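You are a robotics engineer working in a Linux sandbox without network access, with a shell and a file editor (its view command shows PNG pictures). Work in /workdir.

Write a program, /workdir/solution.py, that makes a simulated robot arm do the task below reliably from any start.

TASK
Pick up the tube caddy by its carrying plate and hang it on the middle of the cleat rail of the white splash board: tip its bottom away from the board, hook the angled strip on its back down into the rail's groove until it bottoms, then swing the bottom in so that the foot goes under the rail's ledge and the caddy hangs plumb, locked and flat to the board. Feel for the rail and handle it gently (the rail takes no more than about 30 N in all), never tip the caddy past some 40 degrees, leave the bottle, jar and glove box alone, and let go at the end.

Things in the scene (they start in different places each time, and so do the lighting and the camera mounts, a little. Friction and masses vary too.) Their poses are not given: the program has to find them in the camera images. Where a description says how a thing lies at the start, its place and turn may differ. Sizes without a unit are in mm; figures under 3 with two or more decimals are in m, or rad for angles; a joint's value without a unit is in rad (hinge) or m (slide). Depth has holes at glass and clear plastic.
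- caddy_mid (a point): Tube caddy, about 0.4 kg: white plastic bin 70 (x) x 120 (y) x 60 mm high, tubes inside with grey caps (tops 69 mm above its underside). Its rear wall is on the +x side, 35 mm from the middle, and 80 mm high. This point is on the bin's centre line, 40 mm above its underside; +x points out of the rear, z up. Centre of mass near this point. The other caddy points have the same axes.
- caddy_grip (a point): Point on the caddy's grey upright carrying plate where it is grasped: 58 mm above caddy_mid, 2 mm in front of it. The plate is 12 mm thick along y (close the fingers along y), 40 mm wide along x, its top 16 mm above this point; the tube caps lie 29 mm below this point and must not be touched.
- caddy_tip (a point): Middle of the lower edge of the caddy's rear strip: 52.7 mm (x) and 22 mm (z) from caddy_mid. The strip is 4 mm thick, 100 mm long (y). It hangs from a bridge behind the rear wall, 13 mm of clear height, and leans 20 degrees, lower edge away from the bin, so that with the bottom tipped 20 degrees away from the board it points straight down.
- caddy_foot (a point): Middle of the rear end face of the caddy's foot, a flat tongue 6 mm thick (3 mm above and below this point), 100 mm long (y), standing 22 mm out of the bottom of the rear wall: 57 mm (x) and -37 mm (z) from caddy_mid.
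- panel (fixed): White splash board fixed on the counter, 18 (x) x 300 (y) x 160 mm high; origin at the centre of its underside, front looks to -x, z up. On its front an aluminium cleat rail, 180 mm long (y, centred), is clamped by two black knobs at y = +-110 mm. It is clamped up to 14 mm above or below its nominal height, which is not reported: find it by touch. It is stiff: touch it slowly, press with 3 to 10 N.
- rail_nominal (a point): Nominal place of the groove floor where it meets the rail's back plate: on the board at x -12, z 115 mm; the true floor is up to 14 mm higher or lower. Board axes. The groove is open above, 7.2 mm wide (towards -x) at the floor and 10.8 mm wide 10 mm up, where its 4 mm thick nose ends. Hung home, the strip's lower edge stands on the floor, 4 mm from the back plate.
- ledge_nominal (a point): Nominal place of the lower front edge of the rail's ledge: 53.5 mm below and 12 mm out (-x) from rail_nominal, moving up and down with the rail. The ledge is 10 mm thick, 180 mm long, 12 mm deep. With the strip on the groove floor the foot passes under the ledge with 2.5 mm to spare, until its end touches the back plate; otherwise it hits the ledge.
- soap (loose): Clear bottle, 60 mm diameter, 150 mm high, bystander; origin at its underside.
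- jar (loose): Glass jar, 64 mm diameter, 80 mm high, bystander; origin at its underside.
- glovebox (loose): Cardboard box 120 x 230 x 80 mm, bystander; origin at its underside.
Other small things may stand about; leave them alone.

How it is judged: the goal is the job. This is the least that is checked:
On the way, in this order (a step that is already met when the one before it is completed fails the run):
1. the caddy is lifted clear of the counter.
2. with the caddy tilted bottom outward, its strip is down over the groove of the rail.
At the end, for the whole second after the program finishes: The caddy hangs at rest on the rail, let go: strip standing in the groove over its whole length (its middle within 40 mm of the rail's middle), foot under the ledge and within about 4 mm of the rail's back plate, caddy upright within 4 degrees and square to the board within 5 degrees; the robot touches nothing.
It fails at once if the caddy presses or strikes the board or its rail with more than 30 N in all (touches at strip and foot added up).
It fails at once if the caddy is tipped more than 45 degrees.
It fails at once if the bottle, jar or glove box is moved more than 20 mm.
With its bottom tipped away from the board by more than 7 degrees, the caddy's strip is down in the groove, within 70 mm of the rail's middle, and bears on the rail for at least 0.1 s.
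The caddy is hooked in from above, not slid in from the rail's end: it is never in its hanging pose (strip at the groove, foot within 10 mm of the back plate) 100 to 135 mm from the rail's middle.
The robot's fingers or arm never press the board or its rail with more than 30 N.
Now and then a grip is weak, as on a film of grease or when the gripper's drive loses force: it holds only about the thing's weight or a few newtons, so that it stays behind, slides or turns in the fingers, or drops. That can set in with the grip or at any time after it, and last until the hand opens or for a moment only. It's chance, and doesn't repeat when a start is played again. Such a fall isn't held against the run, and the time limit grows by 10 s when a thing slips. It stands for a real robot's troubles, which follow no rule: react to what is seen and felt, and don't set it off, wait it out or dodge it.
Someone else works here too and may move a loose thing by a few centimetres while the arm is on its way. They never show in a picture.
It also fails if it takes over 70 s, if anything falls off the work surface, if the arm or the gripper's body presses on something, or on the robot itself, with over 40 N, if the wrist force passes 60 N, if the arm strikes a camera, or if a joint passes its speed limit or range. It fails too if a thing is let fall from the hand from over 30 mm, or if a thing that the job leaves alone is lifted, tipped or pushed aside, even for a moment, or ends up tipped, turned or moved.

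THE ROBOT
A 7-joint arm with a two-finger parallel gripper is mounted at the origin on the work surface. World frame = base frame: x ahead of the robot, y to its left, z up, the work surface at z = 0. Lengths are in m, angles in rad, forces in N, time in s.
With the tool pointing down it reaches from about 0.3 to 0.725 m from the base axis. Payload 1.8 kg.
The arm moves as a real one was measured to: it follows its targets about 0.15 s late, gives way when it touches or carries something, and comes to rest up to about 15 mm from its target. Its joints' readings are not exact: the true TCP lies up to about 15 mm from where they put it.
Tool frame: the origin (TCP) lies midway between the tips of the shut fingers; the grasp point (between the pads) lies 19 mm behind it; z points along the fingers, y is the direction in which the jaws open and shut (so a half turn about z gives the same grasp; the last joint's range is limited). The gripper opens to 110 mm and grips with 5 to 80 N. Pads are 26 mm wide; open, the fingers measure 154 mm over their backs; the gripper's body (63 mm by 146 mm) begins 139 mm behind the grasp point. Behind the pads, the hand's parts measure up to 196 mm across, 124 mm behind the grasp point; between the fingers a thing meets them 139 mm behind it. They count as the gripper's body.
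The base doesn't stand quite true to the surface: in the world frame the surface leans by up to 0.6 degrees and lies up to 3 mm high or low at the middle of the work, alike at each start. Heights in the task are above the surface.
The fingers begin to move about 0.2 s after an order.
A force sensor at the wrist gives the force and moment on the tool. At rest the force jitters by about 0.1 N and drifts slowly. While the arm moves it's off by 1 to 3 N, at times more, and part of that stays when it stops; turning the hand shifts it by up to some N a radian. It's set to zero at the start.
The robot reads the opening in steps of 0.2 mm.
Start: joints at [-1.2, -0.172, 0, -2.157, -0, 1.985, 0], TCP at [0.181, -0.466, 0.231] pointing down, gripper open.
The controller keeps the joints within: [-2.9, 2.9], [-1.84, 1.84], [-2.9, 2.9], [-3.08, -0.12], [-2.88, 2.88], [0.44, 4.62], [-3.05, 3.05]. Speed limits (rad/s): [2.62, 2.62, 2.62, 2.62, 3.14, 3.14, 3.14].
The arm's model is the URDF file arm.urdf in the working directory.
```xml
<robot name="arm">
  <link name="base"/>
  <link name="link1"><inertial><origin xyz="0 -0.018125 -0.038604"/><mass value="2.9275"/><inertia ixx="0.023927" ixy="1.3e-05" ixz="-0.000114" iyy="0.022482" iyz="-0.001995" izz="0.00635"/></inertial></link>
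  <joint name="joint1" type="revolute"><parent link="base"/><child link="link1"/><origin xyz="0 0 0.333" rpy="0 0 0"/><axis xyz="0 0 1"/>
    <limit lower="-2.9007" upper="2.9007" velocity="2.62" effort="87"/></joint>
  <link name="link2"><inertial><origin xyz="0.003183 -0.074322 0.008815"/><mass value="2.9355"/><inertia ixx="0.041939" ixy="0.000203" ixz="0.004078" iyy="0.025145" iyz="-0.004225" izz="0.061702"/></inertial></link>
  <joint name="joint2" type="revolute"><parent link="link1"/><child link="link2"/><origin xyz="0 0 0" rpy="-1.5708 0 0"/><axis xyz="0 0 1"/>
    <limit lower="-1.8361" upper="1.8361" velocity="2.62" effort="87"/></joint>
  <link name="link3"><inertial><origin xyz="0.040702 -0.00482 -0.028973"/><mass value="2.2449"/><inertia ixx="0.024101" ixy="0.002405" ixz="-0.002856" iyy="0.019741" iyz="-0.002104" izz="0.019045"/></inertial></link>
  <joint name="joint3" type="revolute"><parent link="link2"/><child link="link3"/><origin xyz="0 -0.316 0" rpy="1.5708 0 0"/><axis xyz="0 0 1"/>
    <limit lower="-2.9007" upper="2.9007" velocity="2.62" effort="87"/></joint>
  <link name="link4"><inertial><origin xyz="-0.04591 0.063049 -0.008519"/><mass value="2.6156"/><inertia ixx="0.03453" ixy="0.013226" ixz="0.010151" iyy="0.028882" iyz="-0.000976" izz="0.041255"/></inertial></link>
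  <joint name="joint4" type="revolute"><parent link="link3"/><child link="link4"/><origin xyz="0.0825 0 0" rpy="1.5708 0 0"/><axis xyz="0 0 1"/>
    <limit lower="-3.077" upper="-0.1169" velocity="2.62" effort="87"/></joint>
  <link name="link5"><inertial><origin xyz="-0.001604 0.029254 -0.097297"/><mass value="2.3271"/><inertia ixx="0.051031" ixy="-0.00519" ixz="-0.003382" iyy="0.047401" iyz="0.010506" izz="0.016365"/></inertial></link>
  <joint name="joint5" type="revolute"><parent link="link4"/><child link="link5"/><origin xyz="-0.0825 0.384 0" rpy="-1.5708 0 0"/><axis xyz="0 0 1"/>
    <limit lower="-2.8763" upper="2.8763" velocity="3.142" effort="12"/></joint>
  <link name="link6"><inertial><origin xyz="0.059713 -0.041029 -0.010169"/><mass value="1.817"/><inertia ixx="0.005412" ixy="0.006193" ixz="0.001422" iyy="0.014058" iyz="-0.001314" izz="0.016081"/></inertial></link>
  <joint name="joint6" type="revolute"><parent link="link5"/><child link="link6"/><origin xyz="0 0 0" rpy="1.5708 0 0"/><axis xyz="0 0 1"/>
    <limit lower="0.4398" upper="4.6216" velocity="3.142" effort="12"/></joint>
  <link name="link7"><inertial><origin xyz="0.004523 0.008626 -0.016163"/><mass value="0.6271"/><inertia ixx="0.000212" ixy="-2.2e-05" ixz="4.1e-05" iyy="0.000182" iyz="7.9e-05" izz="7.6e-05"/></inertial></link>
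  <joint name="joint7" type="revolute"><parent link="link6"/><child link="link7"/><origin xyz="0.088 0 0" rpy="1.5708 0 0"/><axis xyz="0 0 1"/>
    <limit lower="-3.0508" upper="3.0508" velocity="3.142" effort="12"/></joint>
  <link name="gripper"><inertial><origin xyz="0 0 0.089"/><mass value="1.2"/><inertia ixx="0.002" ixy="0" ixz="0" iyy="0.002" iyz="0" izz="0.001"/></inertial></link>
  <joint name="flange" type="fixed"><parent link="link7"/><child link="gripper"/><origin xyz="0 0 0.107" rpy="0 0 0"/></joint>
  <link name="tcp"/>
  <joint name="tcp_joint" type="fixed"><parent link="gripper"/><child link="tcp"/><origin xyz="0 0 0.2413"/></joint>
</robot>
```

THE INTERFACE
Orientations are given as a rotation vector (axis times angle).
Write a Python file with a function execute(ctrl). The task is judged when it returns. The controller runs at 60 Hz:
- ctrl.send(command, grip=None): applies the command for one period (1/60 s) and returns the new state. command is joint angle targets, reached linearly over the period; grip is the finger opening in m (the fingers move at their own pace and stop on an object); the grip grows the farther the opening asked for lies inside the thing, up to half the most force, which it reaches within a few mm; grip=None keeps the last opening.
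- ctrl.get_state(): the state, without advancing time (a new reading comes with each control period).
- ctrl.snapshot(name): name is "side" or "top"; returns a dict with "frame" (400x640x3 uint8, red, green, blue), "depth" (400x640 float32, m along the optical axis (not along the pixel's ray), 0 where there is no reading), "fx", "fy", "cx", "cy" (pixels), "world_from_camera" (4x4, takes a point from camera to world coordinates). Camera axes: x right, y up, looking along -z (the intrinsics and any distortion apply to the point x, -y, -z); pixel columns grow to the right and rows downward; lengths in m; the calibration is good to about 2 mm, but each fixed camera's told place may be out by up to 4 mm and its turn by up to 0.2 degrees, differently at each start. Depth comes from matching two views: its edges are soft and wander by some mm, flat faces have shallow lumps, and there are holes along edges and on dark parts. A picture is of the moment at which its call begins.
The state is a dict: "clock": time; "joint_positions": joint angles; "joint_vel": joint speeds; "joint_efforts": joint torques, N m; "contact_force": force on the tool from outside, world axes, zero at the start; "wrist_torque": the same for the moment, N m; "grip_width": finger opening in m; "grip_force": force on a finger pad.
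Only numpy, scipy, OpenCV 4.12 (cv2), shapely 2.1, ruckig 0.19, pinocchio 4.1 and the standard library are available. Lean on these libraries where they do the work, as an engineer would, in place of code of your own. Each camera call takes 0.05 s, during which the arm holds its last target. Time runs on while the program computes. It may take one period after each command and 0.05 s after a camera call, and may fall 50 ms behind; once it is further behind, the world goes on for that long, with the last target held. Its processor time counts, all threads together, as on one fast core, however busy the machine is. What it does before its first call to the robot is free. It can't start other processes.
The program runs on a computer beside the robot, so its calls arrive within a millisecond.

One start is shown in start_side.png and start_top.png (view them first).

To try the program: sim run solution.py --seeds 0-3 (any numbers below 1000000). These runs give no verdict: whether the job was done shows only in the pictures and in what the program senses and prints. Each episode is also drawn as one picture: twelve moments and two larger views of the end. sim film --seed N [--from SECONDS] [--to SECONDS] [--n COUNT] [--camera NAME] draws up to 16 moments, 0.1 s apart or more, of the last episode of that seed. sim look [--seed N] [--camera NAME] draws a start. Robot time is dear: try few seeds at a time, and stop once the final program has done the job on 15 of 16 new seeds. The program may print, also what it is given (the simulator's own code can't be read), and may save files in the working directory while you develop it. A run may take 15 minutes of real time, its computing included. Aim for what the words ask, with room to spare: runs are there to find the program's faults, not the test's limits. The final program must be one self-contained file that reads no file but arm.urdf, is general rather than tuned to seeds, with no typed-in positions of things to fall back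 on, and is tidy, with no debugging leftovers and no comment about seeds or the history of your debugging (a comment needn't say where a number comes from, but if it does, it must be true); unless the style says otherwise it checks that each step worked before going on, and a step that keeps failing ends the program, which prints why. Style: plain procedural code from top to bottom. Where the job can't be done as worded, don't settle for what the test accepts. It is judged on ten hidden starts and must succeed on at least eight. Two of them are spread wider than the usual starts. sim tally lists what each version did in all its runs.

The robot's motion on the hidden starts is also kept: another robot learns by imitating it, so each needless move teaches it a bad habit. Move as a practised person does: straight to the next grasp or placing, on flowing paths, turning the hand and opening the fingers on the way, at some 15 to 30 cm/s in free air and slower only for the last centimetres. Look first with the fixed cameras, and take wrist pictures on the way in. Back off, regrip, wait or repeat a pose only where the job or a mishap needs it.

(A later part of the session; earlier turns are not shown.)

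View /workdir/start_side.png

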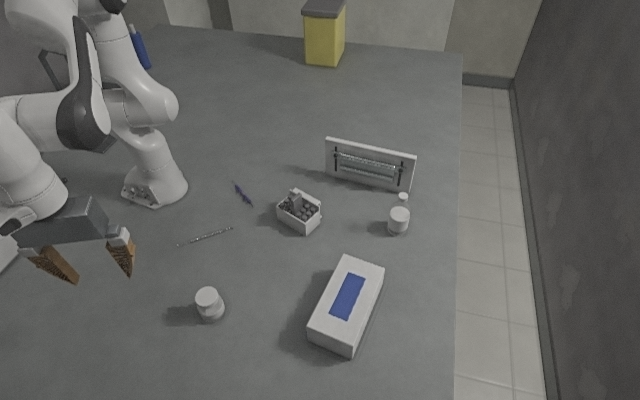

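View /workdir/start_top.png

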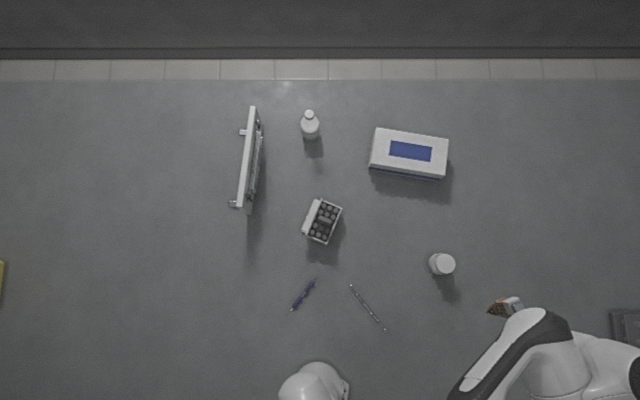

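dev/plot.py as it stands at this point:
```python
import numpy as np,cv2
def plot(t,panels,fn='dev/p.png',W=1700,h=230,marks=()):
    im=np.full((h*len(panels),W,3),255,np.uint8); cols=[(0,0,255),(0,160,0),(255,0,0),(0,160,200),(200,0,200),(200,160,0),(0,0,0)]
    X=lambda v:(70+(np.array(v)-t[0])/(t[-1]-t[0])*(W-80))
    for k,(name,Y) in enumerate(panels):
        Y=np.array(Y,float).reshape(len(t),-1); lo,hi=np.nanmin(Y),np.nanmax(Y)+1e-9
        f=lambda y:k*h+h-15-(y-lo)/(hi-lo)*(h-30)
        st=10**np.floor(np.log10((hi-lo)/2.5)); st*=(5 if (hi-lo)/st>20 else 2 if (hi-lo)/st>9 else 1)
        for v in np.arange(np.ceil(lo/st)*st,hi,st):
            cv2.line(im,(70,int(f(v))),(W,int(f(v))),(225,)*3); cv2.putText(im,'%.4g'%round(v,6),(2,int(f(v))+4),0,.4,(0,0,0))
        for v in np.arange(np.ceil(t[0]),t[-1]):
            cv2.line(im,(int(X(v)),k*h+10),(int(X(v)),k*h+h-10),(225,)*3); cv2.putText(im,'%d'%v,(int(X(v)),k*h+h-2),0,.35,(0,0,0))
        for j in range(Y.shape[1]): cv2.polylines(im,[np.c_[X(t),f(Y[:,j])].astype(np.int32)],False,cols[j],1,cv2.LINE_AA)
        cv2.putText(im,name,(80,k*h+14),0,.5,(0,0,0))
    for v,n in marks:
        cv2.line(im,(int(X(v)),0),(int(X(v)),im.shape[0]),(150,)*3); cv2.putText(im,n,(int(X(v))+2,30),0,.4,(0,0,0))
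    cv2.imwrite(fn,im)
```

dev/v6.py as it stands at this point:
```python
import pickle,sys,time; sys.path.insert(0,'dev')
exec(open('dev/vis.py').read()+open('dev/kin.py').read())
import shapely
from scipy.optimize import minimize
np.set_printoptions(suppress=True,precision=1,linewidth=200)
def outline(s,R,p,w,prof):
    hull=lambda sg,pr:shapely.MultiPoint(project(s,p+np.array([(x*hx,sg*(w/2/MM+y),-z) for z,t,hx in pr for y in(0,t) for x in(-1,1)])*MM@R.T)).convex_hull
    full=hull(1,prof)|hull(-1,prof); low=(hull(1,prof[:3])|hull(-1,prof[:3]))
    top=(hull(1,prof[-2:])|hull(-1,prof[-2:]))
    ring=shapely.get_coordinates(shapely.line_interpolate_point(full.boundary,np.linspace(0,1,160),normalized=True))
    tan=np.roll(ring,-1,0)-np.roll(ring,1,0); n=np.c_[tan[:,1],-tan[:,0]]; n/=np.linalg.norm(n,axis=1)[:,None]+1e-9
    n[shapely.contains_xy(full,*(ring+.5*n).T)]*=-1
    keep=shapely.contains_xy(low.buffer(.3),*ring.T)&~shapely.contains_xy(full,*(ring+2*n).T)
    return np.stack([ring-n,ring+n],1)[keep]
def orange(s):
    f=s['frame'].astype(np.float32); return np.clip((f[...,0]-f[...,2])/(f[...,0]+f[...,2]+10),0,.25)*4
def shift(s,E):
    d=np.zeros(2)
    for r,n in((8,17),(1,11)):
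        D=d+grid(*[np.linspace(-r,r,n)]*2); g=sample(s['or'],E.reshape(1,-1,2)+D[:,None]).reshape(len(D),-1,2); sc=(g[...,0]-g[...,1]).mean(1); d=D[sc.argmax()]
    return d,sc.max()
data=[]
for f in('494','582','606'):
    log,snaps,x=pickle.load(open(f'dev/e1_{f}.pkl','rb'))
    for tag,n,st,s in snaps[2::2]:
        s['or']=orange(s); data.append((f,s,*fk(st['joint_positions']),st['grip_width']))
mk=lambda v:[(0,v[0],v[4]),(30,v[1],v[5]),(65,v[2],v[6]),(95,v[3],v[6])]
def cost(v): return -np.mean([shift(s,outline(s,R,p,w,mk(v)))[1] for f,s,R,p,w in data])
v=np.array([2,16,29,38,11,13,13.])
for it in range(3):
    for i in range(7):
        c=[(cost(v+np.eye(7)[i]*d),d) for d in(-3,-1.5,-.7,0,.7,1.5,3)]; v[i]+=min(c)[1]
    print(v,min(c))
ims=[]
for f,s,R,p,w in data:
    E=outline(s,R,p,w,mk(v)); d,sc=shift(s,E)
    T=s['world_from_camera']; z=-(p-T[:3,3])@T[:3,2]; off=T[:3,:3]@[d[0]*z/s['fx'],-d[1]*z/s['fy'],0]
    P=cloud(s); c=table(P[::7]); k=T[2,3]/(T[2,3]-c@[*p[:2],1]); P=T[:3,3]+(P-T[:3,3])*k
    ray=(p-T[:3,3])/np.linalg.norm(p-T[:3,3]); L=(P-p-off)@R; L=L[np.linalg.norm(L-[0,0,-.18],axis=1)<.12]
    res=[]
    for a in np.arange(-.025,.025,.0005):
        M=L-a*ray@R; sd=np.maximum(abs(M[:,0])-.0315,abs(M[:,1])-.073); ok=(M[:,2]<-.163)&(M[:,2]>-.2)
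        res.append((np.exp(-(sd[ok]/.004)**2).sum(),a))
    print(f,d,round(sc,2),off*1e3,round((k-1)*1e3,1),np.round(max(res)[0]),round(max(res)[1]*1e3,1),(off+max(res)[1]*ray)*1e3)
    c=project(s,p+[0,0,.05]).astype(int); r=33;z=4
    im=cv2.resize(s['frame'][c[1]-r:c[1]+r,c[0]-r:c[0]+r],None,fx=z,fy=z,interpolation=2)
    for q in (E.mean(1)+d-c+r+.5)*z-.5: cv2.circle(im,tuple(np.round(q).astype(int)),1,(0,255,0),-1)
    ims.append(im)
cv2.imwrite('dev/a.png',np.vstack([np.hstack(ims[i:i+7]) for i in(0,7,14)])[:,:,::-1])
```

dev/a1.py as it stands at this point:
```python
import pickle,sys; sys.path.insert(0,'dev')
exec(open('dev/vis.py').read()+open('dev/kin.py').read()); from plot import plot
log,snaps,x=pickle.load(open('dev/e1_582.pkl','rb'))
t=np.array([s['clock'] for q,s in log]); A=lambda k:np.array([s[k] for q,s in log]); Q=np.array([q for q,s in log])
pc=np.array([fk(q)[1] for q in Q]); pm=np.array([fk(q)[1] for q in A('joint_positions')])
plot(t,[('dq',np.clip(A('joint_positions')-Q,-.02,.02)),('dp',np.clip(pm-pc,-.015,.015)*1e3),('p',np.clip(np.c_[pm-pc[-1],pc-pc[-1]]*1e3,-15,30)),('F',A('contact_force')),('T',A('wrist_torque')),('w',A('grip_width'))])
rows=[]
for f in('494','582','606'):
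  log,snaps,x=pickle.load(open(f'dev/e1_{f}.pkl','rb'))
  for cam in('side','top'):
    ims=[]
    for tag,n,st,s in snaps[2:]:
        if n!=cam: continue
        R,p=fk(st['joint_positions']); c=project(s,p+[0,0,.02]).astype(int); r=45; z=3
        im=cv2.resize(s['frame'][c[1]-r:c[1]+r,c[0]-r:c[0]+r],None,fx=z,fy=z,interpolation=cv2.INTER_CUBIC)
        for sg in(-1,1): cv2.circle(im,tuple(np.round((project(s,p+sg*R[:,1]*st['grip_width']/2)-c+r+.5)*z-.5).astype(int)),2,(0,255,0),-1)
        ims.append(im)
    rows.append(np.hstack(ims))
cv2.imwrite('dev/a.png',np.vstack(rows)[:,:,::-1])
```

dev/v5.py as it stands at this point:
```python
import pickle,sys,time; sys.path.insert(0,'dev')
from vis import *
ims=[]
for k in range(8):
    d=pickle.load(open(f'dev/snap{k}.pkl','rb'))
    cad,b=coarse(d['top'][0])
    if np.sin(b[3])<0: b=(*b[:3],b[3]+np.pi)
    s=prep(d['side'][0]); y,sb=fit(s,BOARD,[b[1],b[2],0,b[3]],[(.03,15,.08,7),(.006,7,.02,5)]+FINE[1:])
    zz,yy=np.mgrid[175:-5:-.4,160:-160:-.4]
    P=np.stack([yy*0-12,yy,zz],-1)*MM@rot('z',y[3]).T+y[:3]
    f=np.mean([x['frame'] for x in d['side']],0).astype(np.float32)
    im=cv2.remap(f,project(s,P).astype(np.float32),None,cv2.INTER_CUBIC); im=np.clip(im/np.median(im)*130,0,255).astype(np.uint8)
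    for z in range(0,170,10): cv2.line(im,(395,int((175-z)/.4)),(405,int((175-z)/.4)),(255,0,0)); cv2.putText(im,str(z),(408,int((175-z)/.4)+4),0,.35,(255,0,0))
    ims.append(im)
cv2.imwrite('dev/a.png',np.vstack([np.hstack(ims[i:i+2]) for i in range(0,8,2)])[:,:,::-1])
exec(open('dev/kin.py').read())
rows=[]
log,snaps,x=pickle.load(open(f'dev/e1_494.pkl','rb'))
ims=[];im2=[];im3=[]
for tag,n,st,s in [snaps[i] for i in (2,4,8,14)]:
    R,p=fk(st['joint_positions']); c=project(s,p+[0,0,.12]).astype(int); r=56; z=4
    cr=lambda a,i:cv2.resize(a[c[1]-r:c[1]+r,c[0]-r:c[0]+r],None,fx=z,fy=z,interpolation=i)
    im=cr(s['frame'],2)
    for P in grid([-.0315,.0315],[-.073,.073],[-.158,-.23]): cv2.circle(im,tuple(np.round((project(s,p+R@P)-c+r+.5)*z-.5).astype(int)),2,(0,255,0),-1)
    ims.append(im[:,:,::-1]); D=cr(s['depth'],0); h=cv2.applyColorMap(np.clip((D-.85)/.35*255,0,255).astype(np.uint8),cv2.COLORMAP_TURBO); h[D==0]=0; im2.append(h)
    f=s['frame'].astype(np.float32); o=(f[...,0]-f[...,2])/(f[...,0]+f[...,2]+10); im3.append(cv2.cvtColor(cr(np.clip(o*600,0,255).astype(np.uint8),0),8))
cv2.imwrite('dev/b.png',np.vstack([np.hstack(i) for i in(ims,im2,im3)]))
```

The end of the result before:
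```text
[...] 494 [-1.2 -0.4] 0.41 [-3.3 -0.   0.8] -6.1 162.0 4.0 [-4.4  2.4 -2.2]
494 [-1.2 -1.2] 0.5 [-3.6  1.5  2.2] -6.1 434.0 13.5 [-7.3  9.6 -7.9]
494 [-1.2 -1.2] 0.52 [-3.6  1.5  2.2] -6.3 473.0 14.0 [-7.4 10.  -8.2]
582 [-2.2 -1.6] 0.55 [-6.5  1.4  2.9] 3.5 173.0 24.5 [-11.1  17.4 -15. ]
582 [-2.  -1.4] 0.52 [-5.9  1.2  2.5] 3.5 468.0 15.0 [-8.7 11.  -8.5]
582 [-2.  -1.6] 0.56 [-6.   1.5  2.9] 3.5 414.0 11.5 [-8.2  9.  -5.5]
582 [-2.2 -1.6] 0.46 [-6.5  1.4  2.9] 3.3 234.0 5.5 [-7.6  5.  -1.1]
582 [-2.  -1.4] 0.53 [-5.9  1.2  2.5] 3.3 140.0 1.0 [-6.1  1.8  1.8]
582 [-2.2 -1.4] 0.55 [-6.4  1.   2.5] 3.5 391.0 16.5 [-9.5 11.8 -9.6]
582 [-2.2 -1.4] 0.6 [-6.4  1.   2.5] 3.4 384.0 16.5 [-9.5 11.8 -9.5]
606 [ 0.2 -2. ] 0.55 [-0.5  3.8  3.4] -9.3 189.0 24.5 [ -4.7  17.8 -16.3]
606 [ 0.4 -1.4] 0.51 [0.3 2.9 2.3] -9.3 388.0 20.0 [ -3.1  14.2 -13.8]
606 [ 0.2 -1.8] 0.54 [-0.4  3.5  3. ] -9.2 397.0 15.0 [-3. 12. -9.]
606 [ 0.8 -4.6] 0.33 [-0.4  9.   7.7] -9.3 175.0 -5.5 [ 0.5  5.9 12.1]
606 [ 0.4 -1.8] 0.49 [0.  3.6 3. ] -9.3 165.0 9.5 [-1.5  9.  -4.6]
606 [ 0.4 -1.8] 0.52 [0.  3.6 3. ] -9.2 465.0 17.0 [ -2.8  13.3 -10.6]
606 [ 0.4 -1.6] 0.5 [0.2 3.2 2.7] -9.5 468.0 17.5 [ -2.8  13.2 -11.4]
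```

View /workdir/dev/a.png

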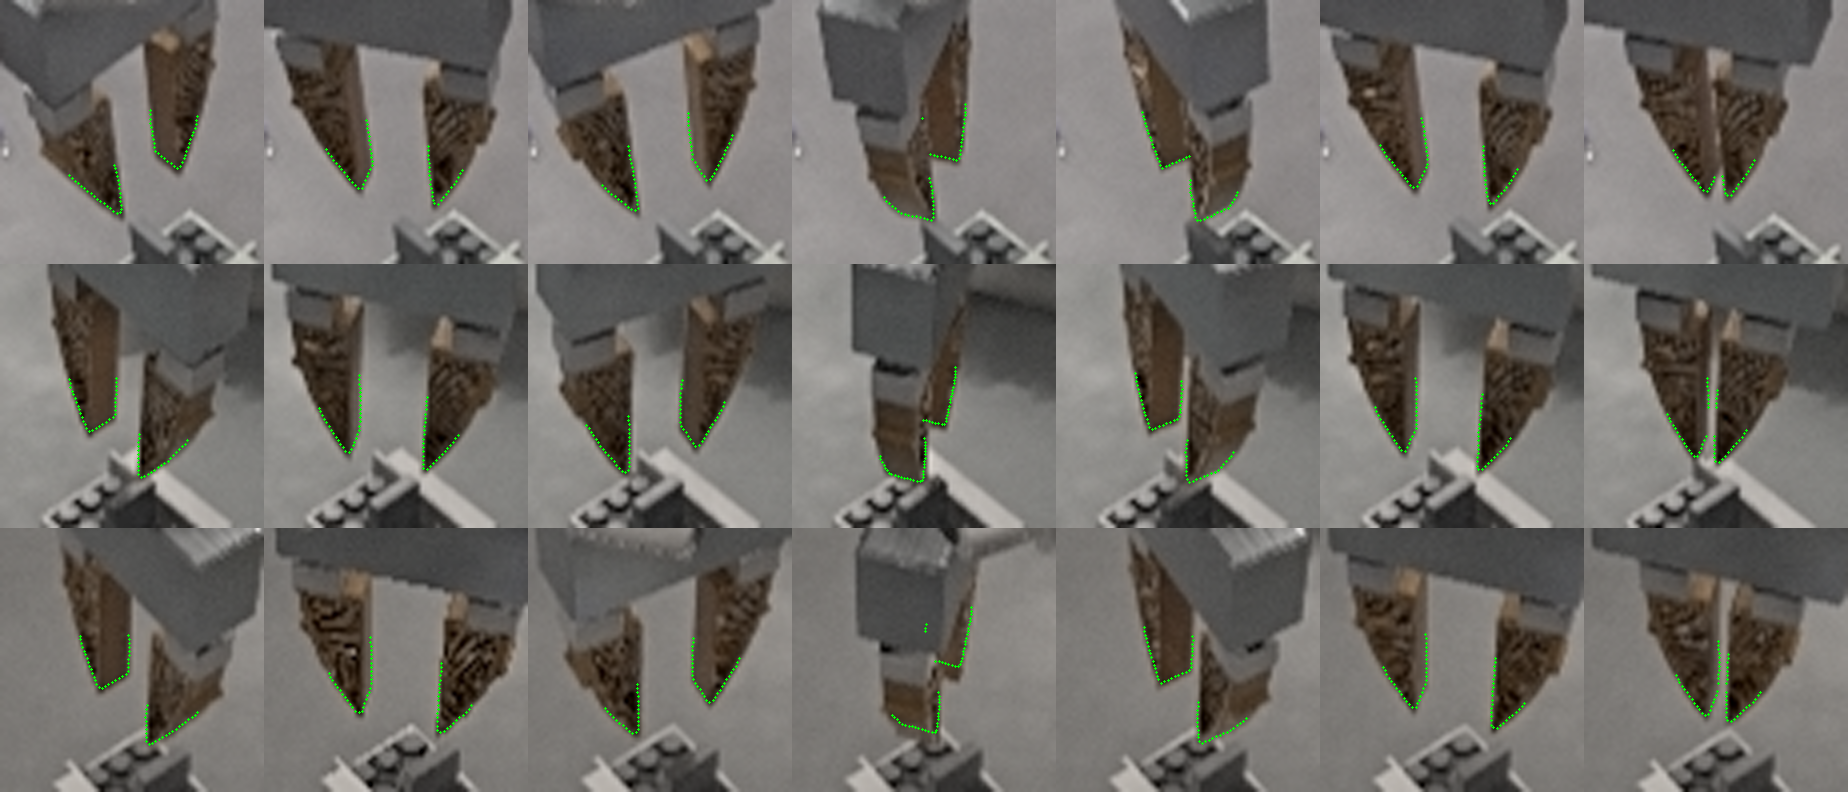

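```bash
cd /workdir; python3 - <<'E'
s=open('dev/v6.py').read()
s=s.replace("np.clip((f[...,0]-f[...,2])/(f[...,0]+f[...,2]+10),0,.25)*4","np.clip((f[...,0]-f[...,2])/(f[...,0]+f[...,2]+10),0,.15)/.15")
s=s.replace("(65,v[2],v[6]),(95,v[3],v[6])]","(65,v[2],v[5]),(95,v[3],v[5])]").replace("range(7):\n        c=","range(6):\n        c=")
s=s[:s.index("ims=[]\nfor f,s,R")]+'''
ims=[];pts={}
for f,s,R,p,w in data:
    E=outline(s,R,p,w,mk(v)); d,sc=shift(s,E)
    T=s['world_from_camera']; z=-(p-T[:3,3])@T[:3,2]; off=T[:3,:3]@[d[0]*z/s['fx'],-d[1]*z/s['fy'],0]
    P=cloud(s); c=table(P[::7]); k=T[2,3]/(T[2,3]-c@[*p[:2],1]); P=T[:3,3]+(P-T[:3,3])*k
    L=(P-p-off)@R; pts.setdefault(f,[]).append(L[np.linalg.norm(L-[0,0,-.12],axis=1)<.16])
    print(f,d,round(sc,2))
    c=project(s,p+[0,0,.1]).astype(int); r=47;z=5
    im=cv2.resize(s['frame'][c[1]-r:c[1]+r,c[0]-r:c[0]+r],None,fx=z,fy=z,interpolation=2)
    for q in (E.mean(1)+d-c+r+.5)*z-.5: cv2.circle(im,tuple(np.round(q).astype(int)),1,(0,255,0),-1)
    for P in grid([-.025,.025],[-.073,.073],[-.158,-.225]): cv2.circle(im,tuple(np.round((project(s,p+off+R@P)-c+r+.5)*z-.5).astype(int)),2,(255,0,0),-1)
    ims.append(im)
cv2.imwrite('dev/a.png',np.vstack([np.hstack([ims[i+j] for j in(0,1,3,4)]) for i in(0,7,14)])[:,:,::-1])
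rows=[]
for f in pts:
    row=[]
    for z0,z1 in((-.205,-.165),(-.075,-.055),(-.05,-.03)):
        im=np.full((540,540,3),255,np.uint8)
        for g in range(-80,81,10): cv2.line(im,(270+3*g,0),(270+3*g,540),(220,)*3);cv2.line(im,(0,270+3*g),(540,270+3*g),(220,)*3)
        for L,col in zip(pts[f][:6],[(0,0,255),(0,160,0),(255,0,0),(0,160,200),(200,0,200),(200,160,0)]):
            for q in L[(L[:,2]>z0)&(L[:,2]<z1)]: cv2.circle(im,(int(270+q[1]*3e3),int(270+q[0]*3e3)),1,col,-1)
        row.append(im)
    rows.append(np.hstack(row))
cv2.imwrite('dev/b.png',np.vstack(rows))
'''
open('dev/v7.py','w').write(s)
E
python3 dev/v7.py
```

View /workdir/dev/a.png

View /workdir/dev/b.png

```text
[ 0.5 17.5 30.5 41.  11.  12.3 13. ] (np.float32(-0.58415127), -0.7)
[ 2.  19.  29.8 41.7 11.  12.3 13. ] (np.float32(-0.59327954), 0)
[ 2.7 19.  29.8 41.7 11.  12.3 13. ] (np.float32(-0.59431463), 0)
494 [-1.  -0.8] 0.66
494 [-1.2 -0.4] 0.61
494 [-1.  -0.4] 0.6
494 [-1.  -0.4] 0.57
494 [-1.  -0.2] 0.57
494 [-1.2 -0.4] 0.59
494 [-1.  -0.2] 0.61
582 [-2.2 -1. ] 0.67
582 [-2.2 -0.8] 0.6
582 [-2. -1.] 0.68
582 [-2.  -0.8] 0.52
582 [-2.  -0.8] 0.59
582 [-2.2 -0.8] 0.62
582 [-2.2 -0.8] 0.68
606 [ 0.2 -1.2] 0.62
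606 [ 0.2 -1. ] 0.57
606 [ 0.4 -1.2] 0.63
606 [ 0.6 -1.4] 0.38
606 [ 0.4 -1.2] 0.55
606 [ 0.4 -1.2] 0.56
606 [ 0.4 -1.2] 0.59
```

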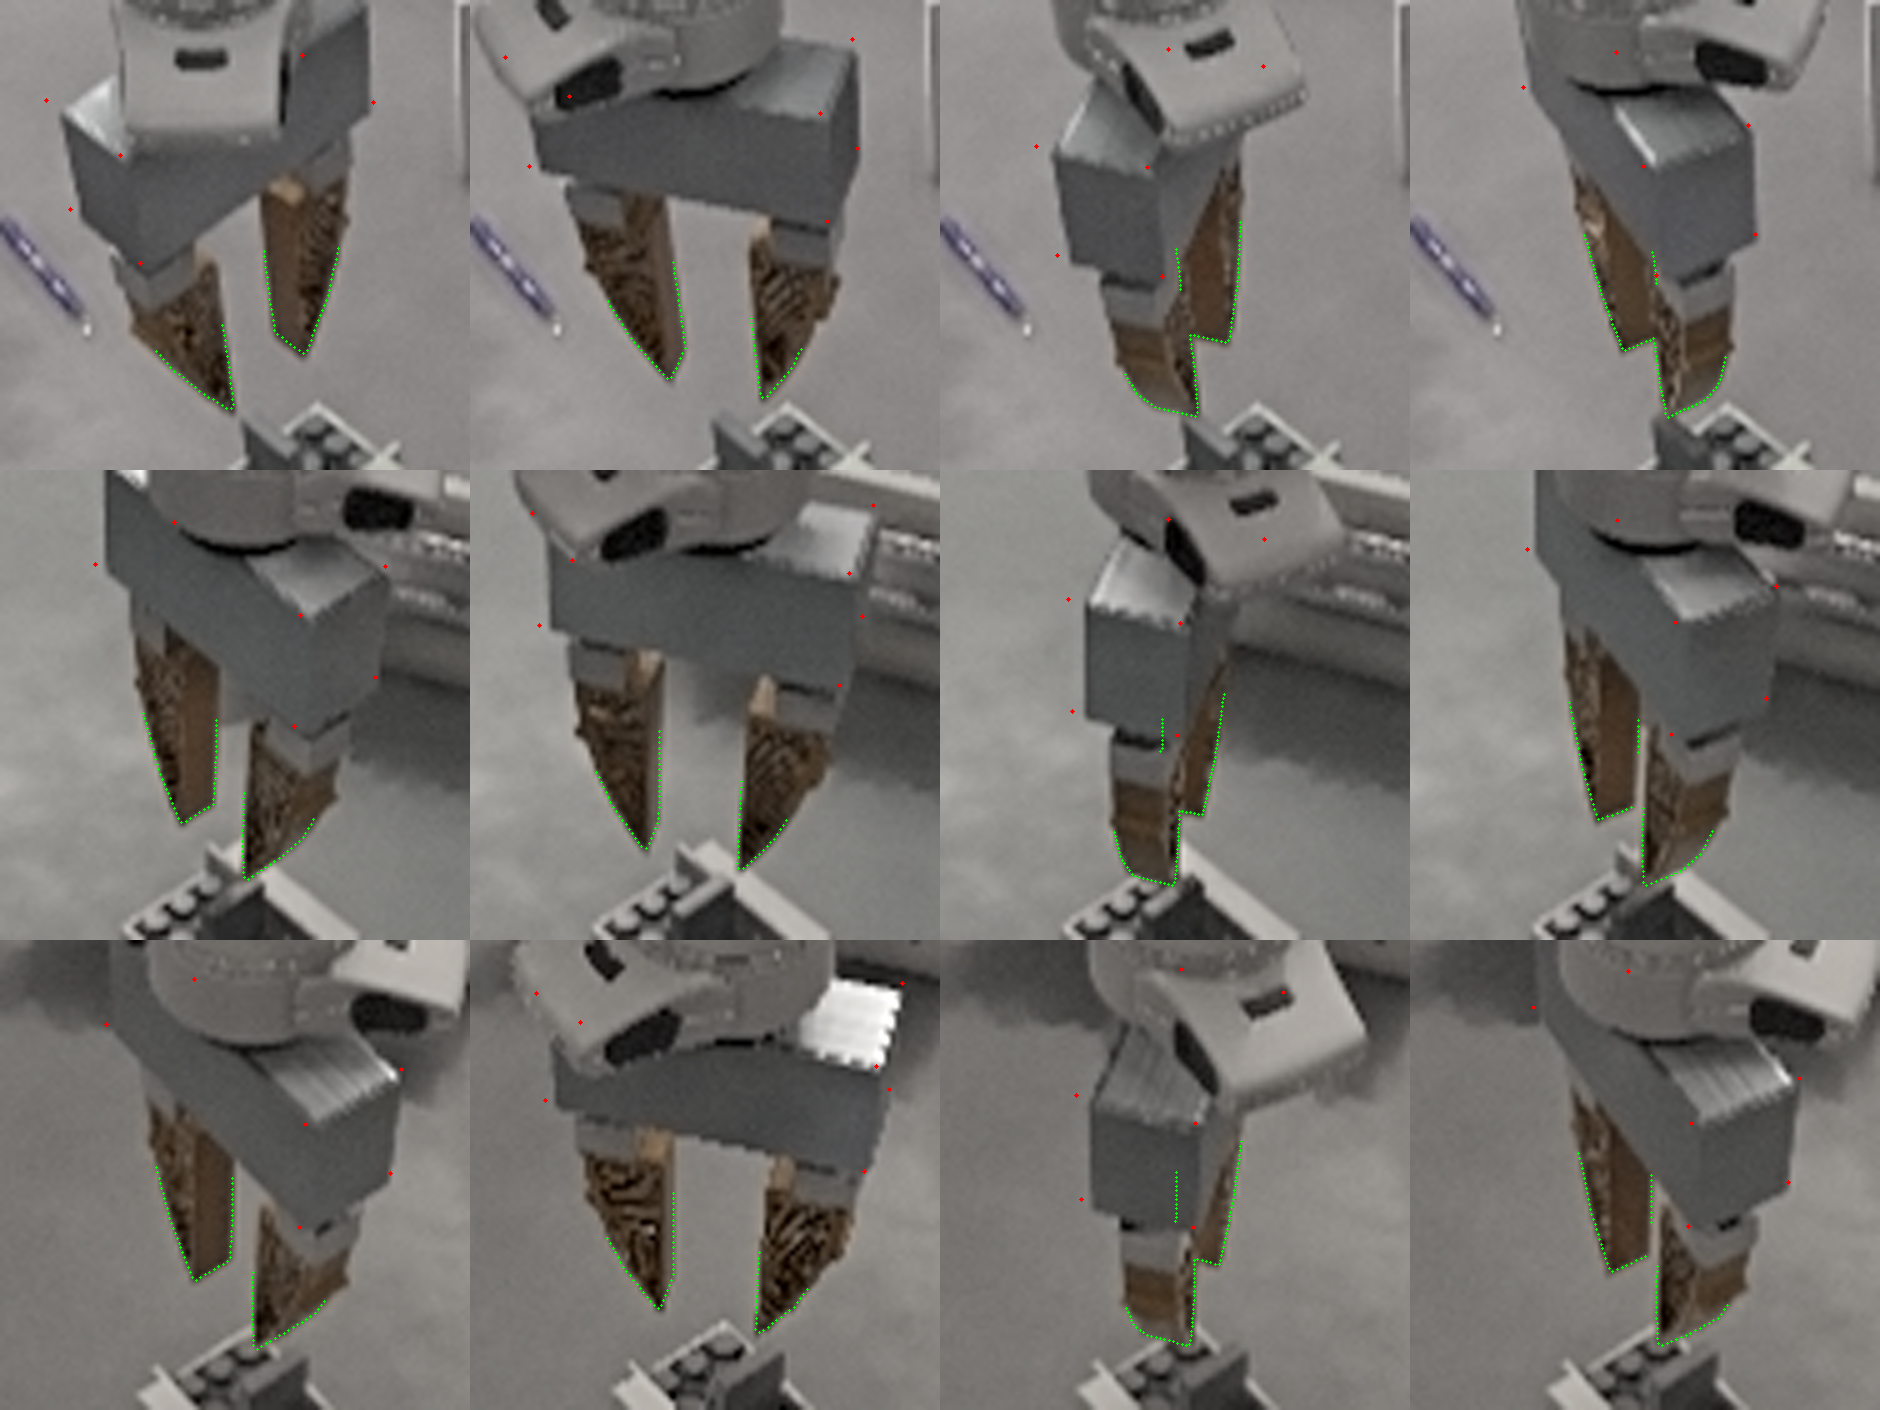

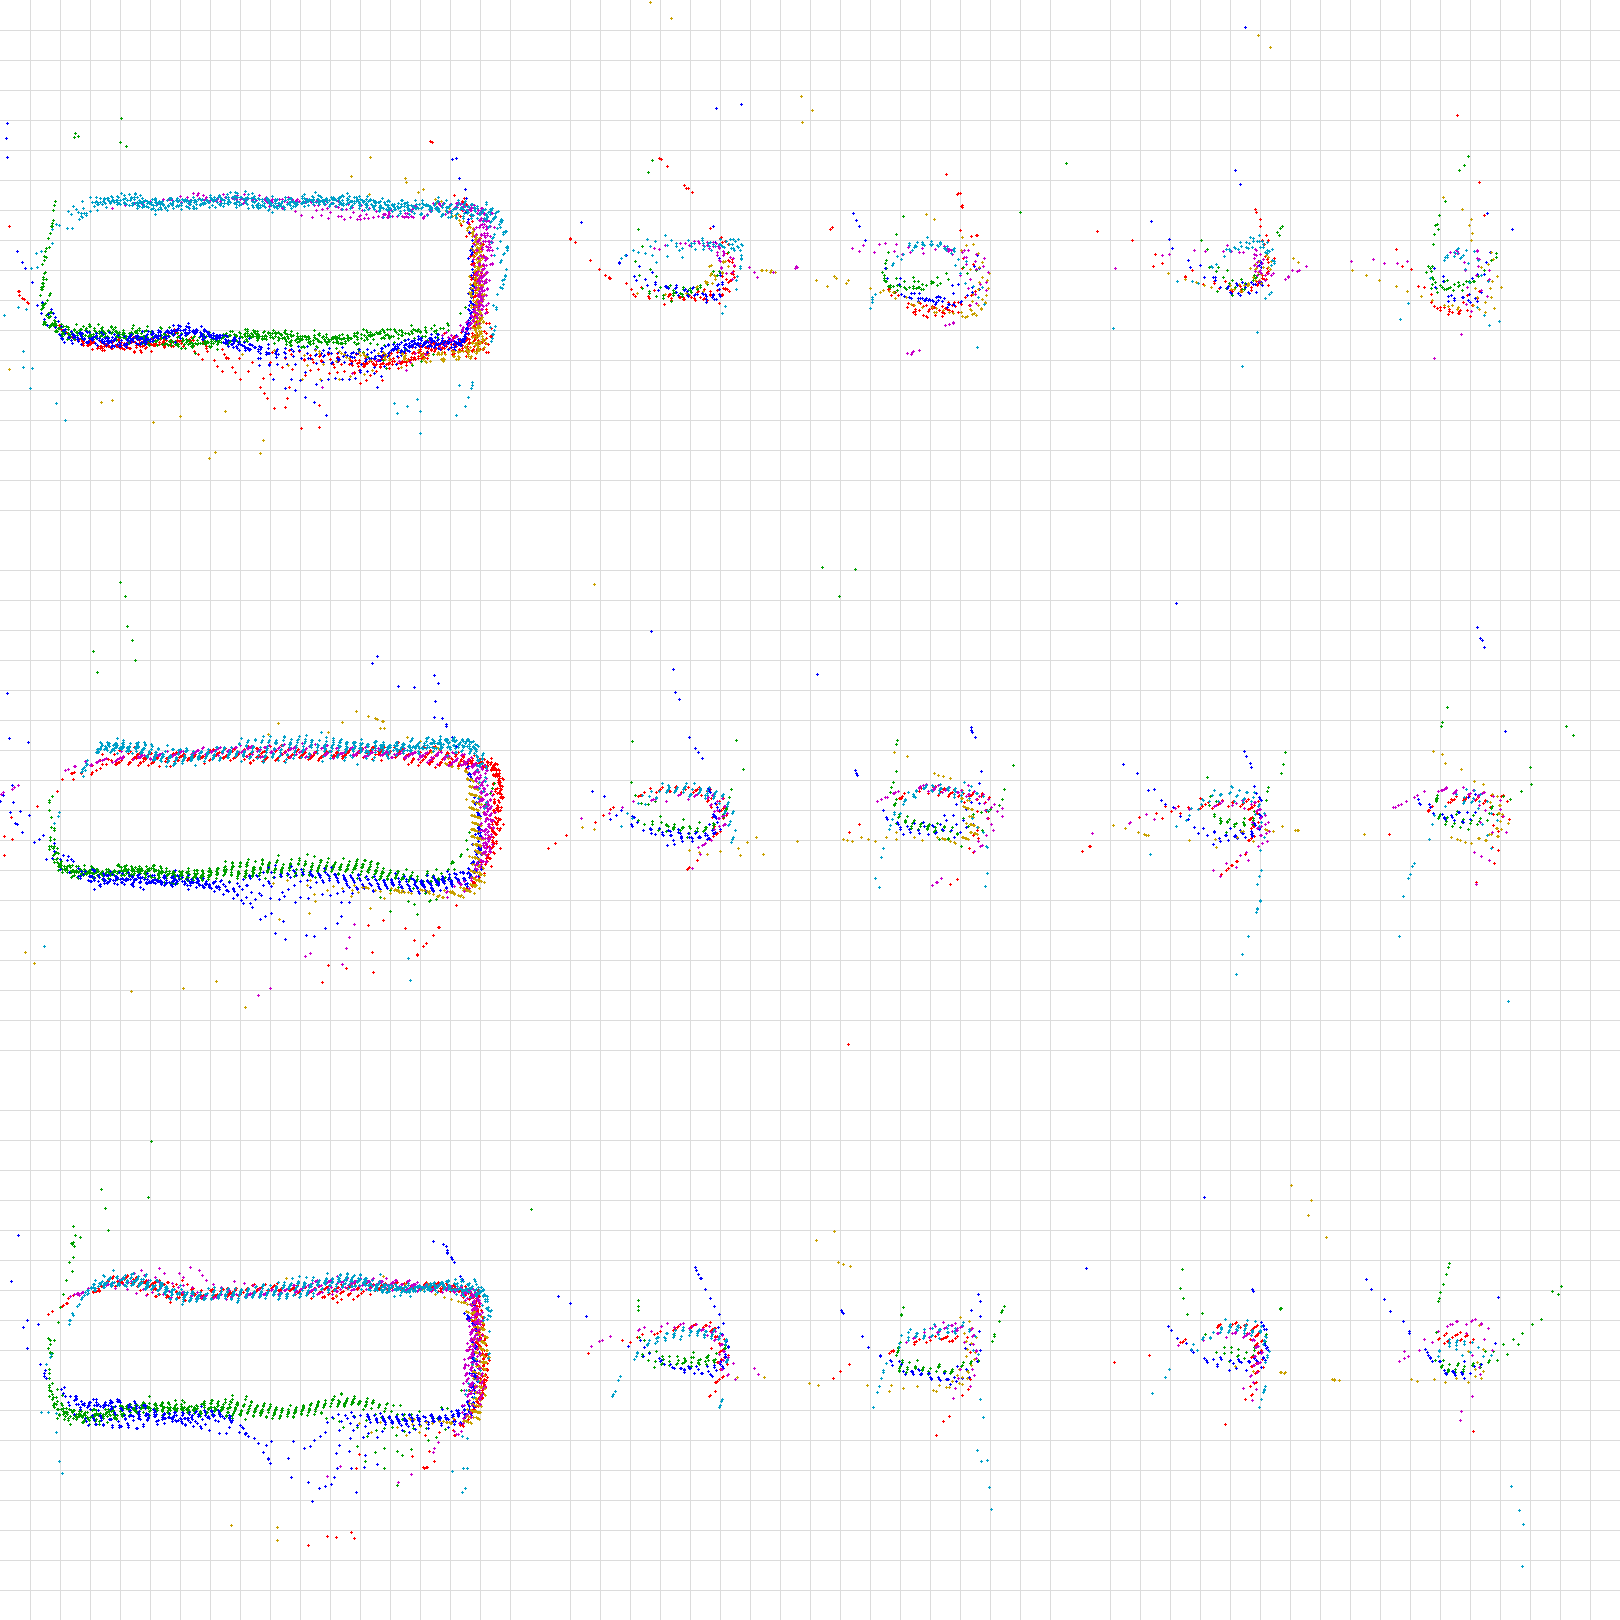

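```bash
cd /workdir; cat > dev/off.py <<'E'
import sys; sys.path.insert(0,'dev')
import numpy as np; exec(open('dev/kin.py').read()); from plot import plot
import pickle,cv2
FL=MODEL.getFrameId('gripper')
KQ=np.array([40,30,50,25,35,25,10.]);KX=np.array([750]*3+[15.]*3);DQ=np.array([4,6,5,5,3,2,1.]);DX=np.array([37]*3+[2.]*3)
FR=np.array([.85,1.2,.75,1.,.8,.9,.5])
class Arm:
    def __init__(s,q,fs=1,delay=3): s.q=q.copy();s.v=np.zeros(7);s.h=[q.copy()]*(delay+2);s.d=MODEL.createData();s.fs=fs;s.f=np.zeros(7)
    def send(s,c):
        s.h=s.h[1:]+[c.copy()]; n=8; dt=1/60/n
        for i in range(n):
            c=s.h[0]+(s.h[1]-s.h[0])*(i+1)/n
            J=pin.computeFrameJacobian(MODEL,s.d,s.q,FL,pin.LOCAL_WORLD_ALIGNED)
            K=np.diag(KQ)+J.T*KX@J; D=np.diag(DQ)+J.T*DX@J
            M=pin.crba(MODEL,s.d,s.q); M=np.triu(M)+np.triu(M,1).T+.1*np.eye(7)
            A=np.linalg.inv(M+dt*D); v=A@(M@s.v+dt*(K@(c-s.q)-J[2]*3.0))+A@s.f
            for _ in range(6):
                for j in range(7):
                    f=np.clip(s.f[j]-v[j]/A[j,j],-FR[j]*s.fs*dt,FR[j]*s.fs*dt); v+=A[:,j]*(f-s.f[j]); s.f[j]=f
            s.v=v; s.q=s.q+v*dt
        return s.q.copy()
if __name__=='__main__':
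    log,snaps,x=pickle.load(open('dev/e1_494.pkl','rb')); Q=np.array([q for q,s in log]); q=np.array([s['joint_positions'] for _,s in log])
    for d in(2,3,4):
        a=Arm(q[0],1,d); m=np.array([a.send(c) for c in Q[:600]]); print(d,np.round((m-q[:600]).std(0),4))
    def trial(fs,comp,ki,e0,lag=4,kp=0):
        rz=lambda a:cv2.Rodrigues(np.array([0,0,a]))[0]@np.diag([1,-1,-1.])
        mj=lambda t,a,T:(lambda u:u**3*(10-15*u+6*u*u))(np.clip((t-a)/T,0,1))
        qr=q[0].copy(); p0=fk(qr)[1]; a=Arm(qr,fs); H=[qr]*8; ti=np.zeros(7); qm=qr; out=[]; vp=np.zeros(7)
        for i in range(540):
            t=i/60; p=p0+mj(t,0,2.4)*[.35,.4,0] if 0 else p0+mj(t,0,2.4)*np.array([.35,.4,0])+mj(t,1.4,1.2)*np.array([0,0,-.09])+mj(t,2.8,.5)*np.array([.005,-.004,0])+mj(t,2.8,.9)*np.array([0,0,-.06])+np.clip(t-5,0,1.5)*np.array([0,.015,0])+np.clip(t-6.5,0,1.5)*np.array([0,0,-.02])
            qr=ik(qr,rz(-1.2+1.5*mj(t,0,2.4)),p); H=H[1:]+[qr]; v=(H[-1]-H[-2])*60; acc=(v-vp)*60; vp=v
            J=pin.computeFrameJacobian(MODEL,DATA,qr,FL,pin.LOCAL_WORLD_ALIGNED); K=np.diag(KQ)+J.T*KX@J; D=np.diag(DQ)+J.T*DX@J
            e=H[-1-lag]-qm; ti+=ki*K@np.clip(e,-.01,.01)/60
            M=pin.crba(MODEL,DATA,qr)
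            tau=D@v+M@acc+comp*FR*np.tanh(v/.02+e/e0)+ti+J[2]*2.5
            qm=a.send(qr+kp*e+np.linalg.solve(K,tau)); R1,p1=fk(qm); R2,p2=fk(H[-lag]); out.append(np.r_[(p1-p2)*1e3,pin.log3(R1@R2.T)*57.3])
        return np.array(out)
    P=[]
    for args in [(1,.8,1,.004),(1,.8,2,.003),(.7,.8,1,.004),(1.3,.8,1,.004),(1,.8,1,.002),(1,.8,0,.003),(1,.8,1,.004,4,.5)]:
        o=trial(*args); P.append((str(args),np.clip(o,-6,6))); print(args,np.round(o[160:].std(0),2))
    plot(np.arange(540)/60,P)
E
OMP_NUM_THREADS=1 python3 dev/off.py
```

View /workdir/dev/p.png

```text
2 [0.0097 0.0041 0.0021 0.004  0.001  0.0018 0.0203]
3 [0.0062 0.0029 0.0015 0.0028 0.001  0.0008 0.0109]
4 [0.0028 0.0019 0.0014 0.0017 0.0011 0.0005 0.0034]
(1, 0.8, 1, 0.004) [0.81 0.57 0.56 0.03 0.1  0.21]
(1, 0.8, 2, 0.003) [0.97 0.57 0.61 0.03 0.13 0.16]
(0.7, 0.8, 1, 0.004) [0.71 0.36 0.35 0.02 0.1  0.08]
(1.3, 0.8, 1, 0.004) [0.64 0.64 0.79 0.05 0.08 0.41]
(1, 0.8, 1, 0.002) [0.62 0.49 0.51 0.02 0.08 0.16]
(1, 0.8, 0, 0.003) [0.47 0.61 0.44 0.01 0.06 0.19]
(1, 0.8, 1, 0.004, 4, 0.5) [0.37 0.56 0.47 0.03 0.07 0.13]
```

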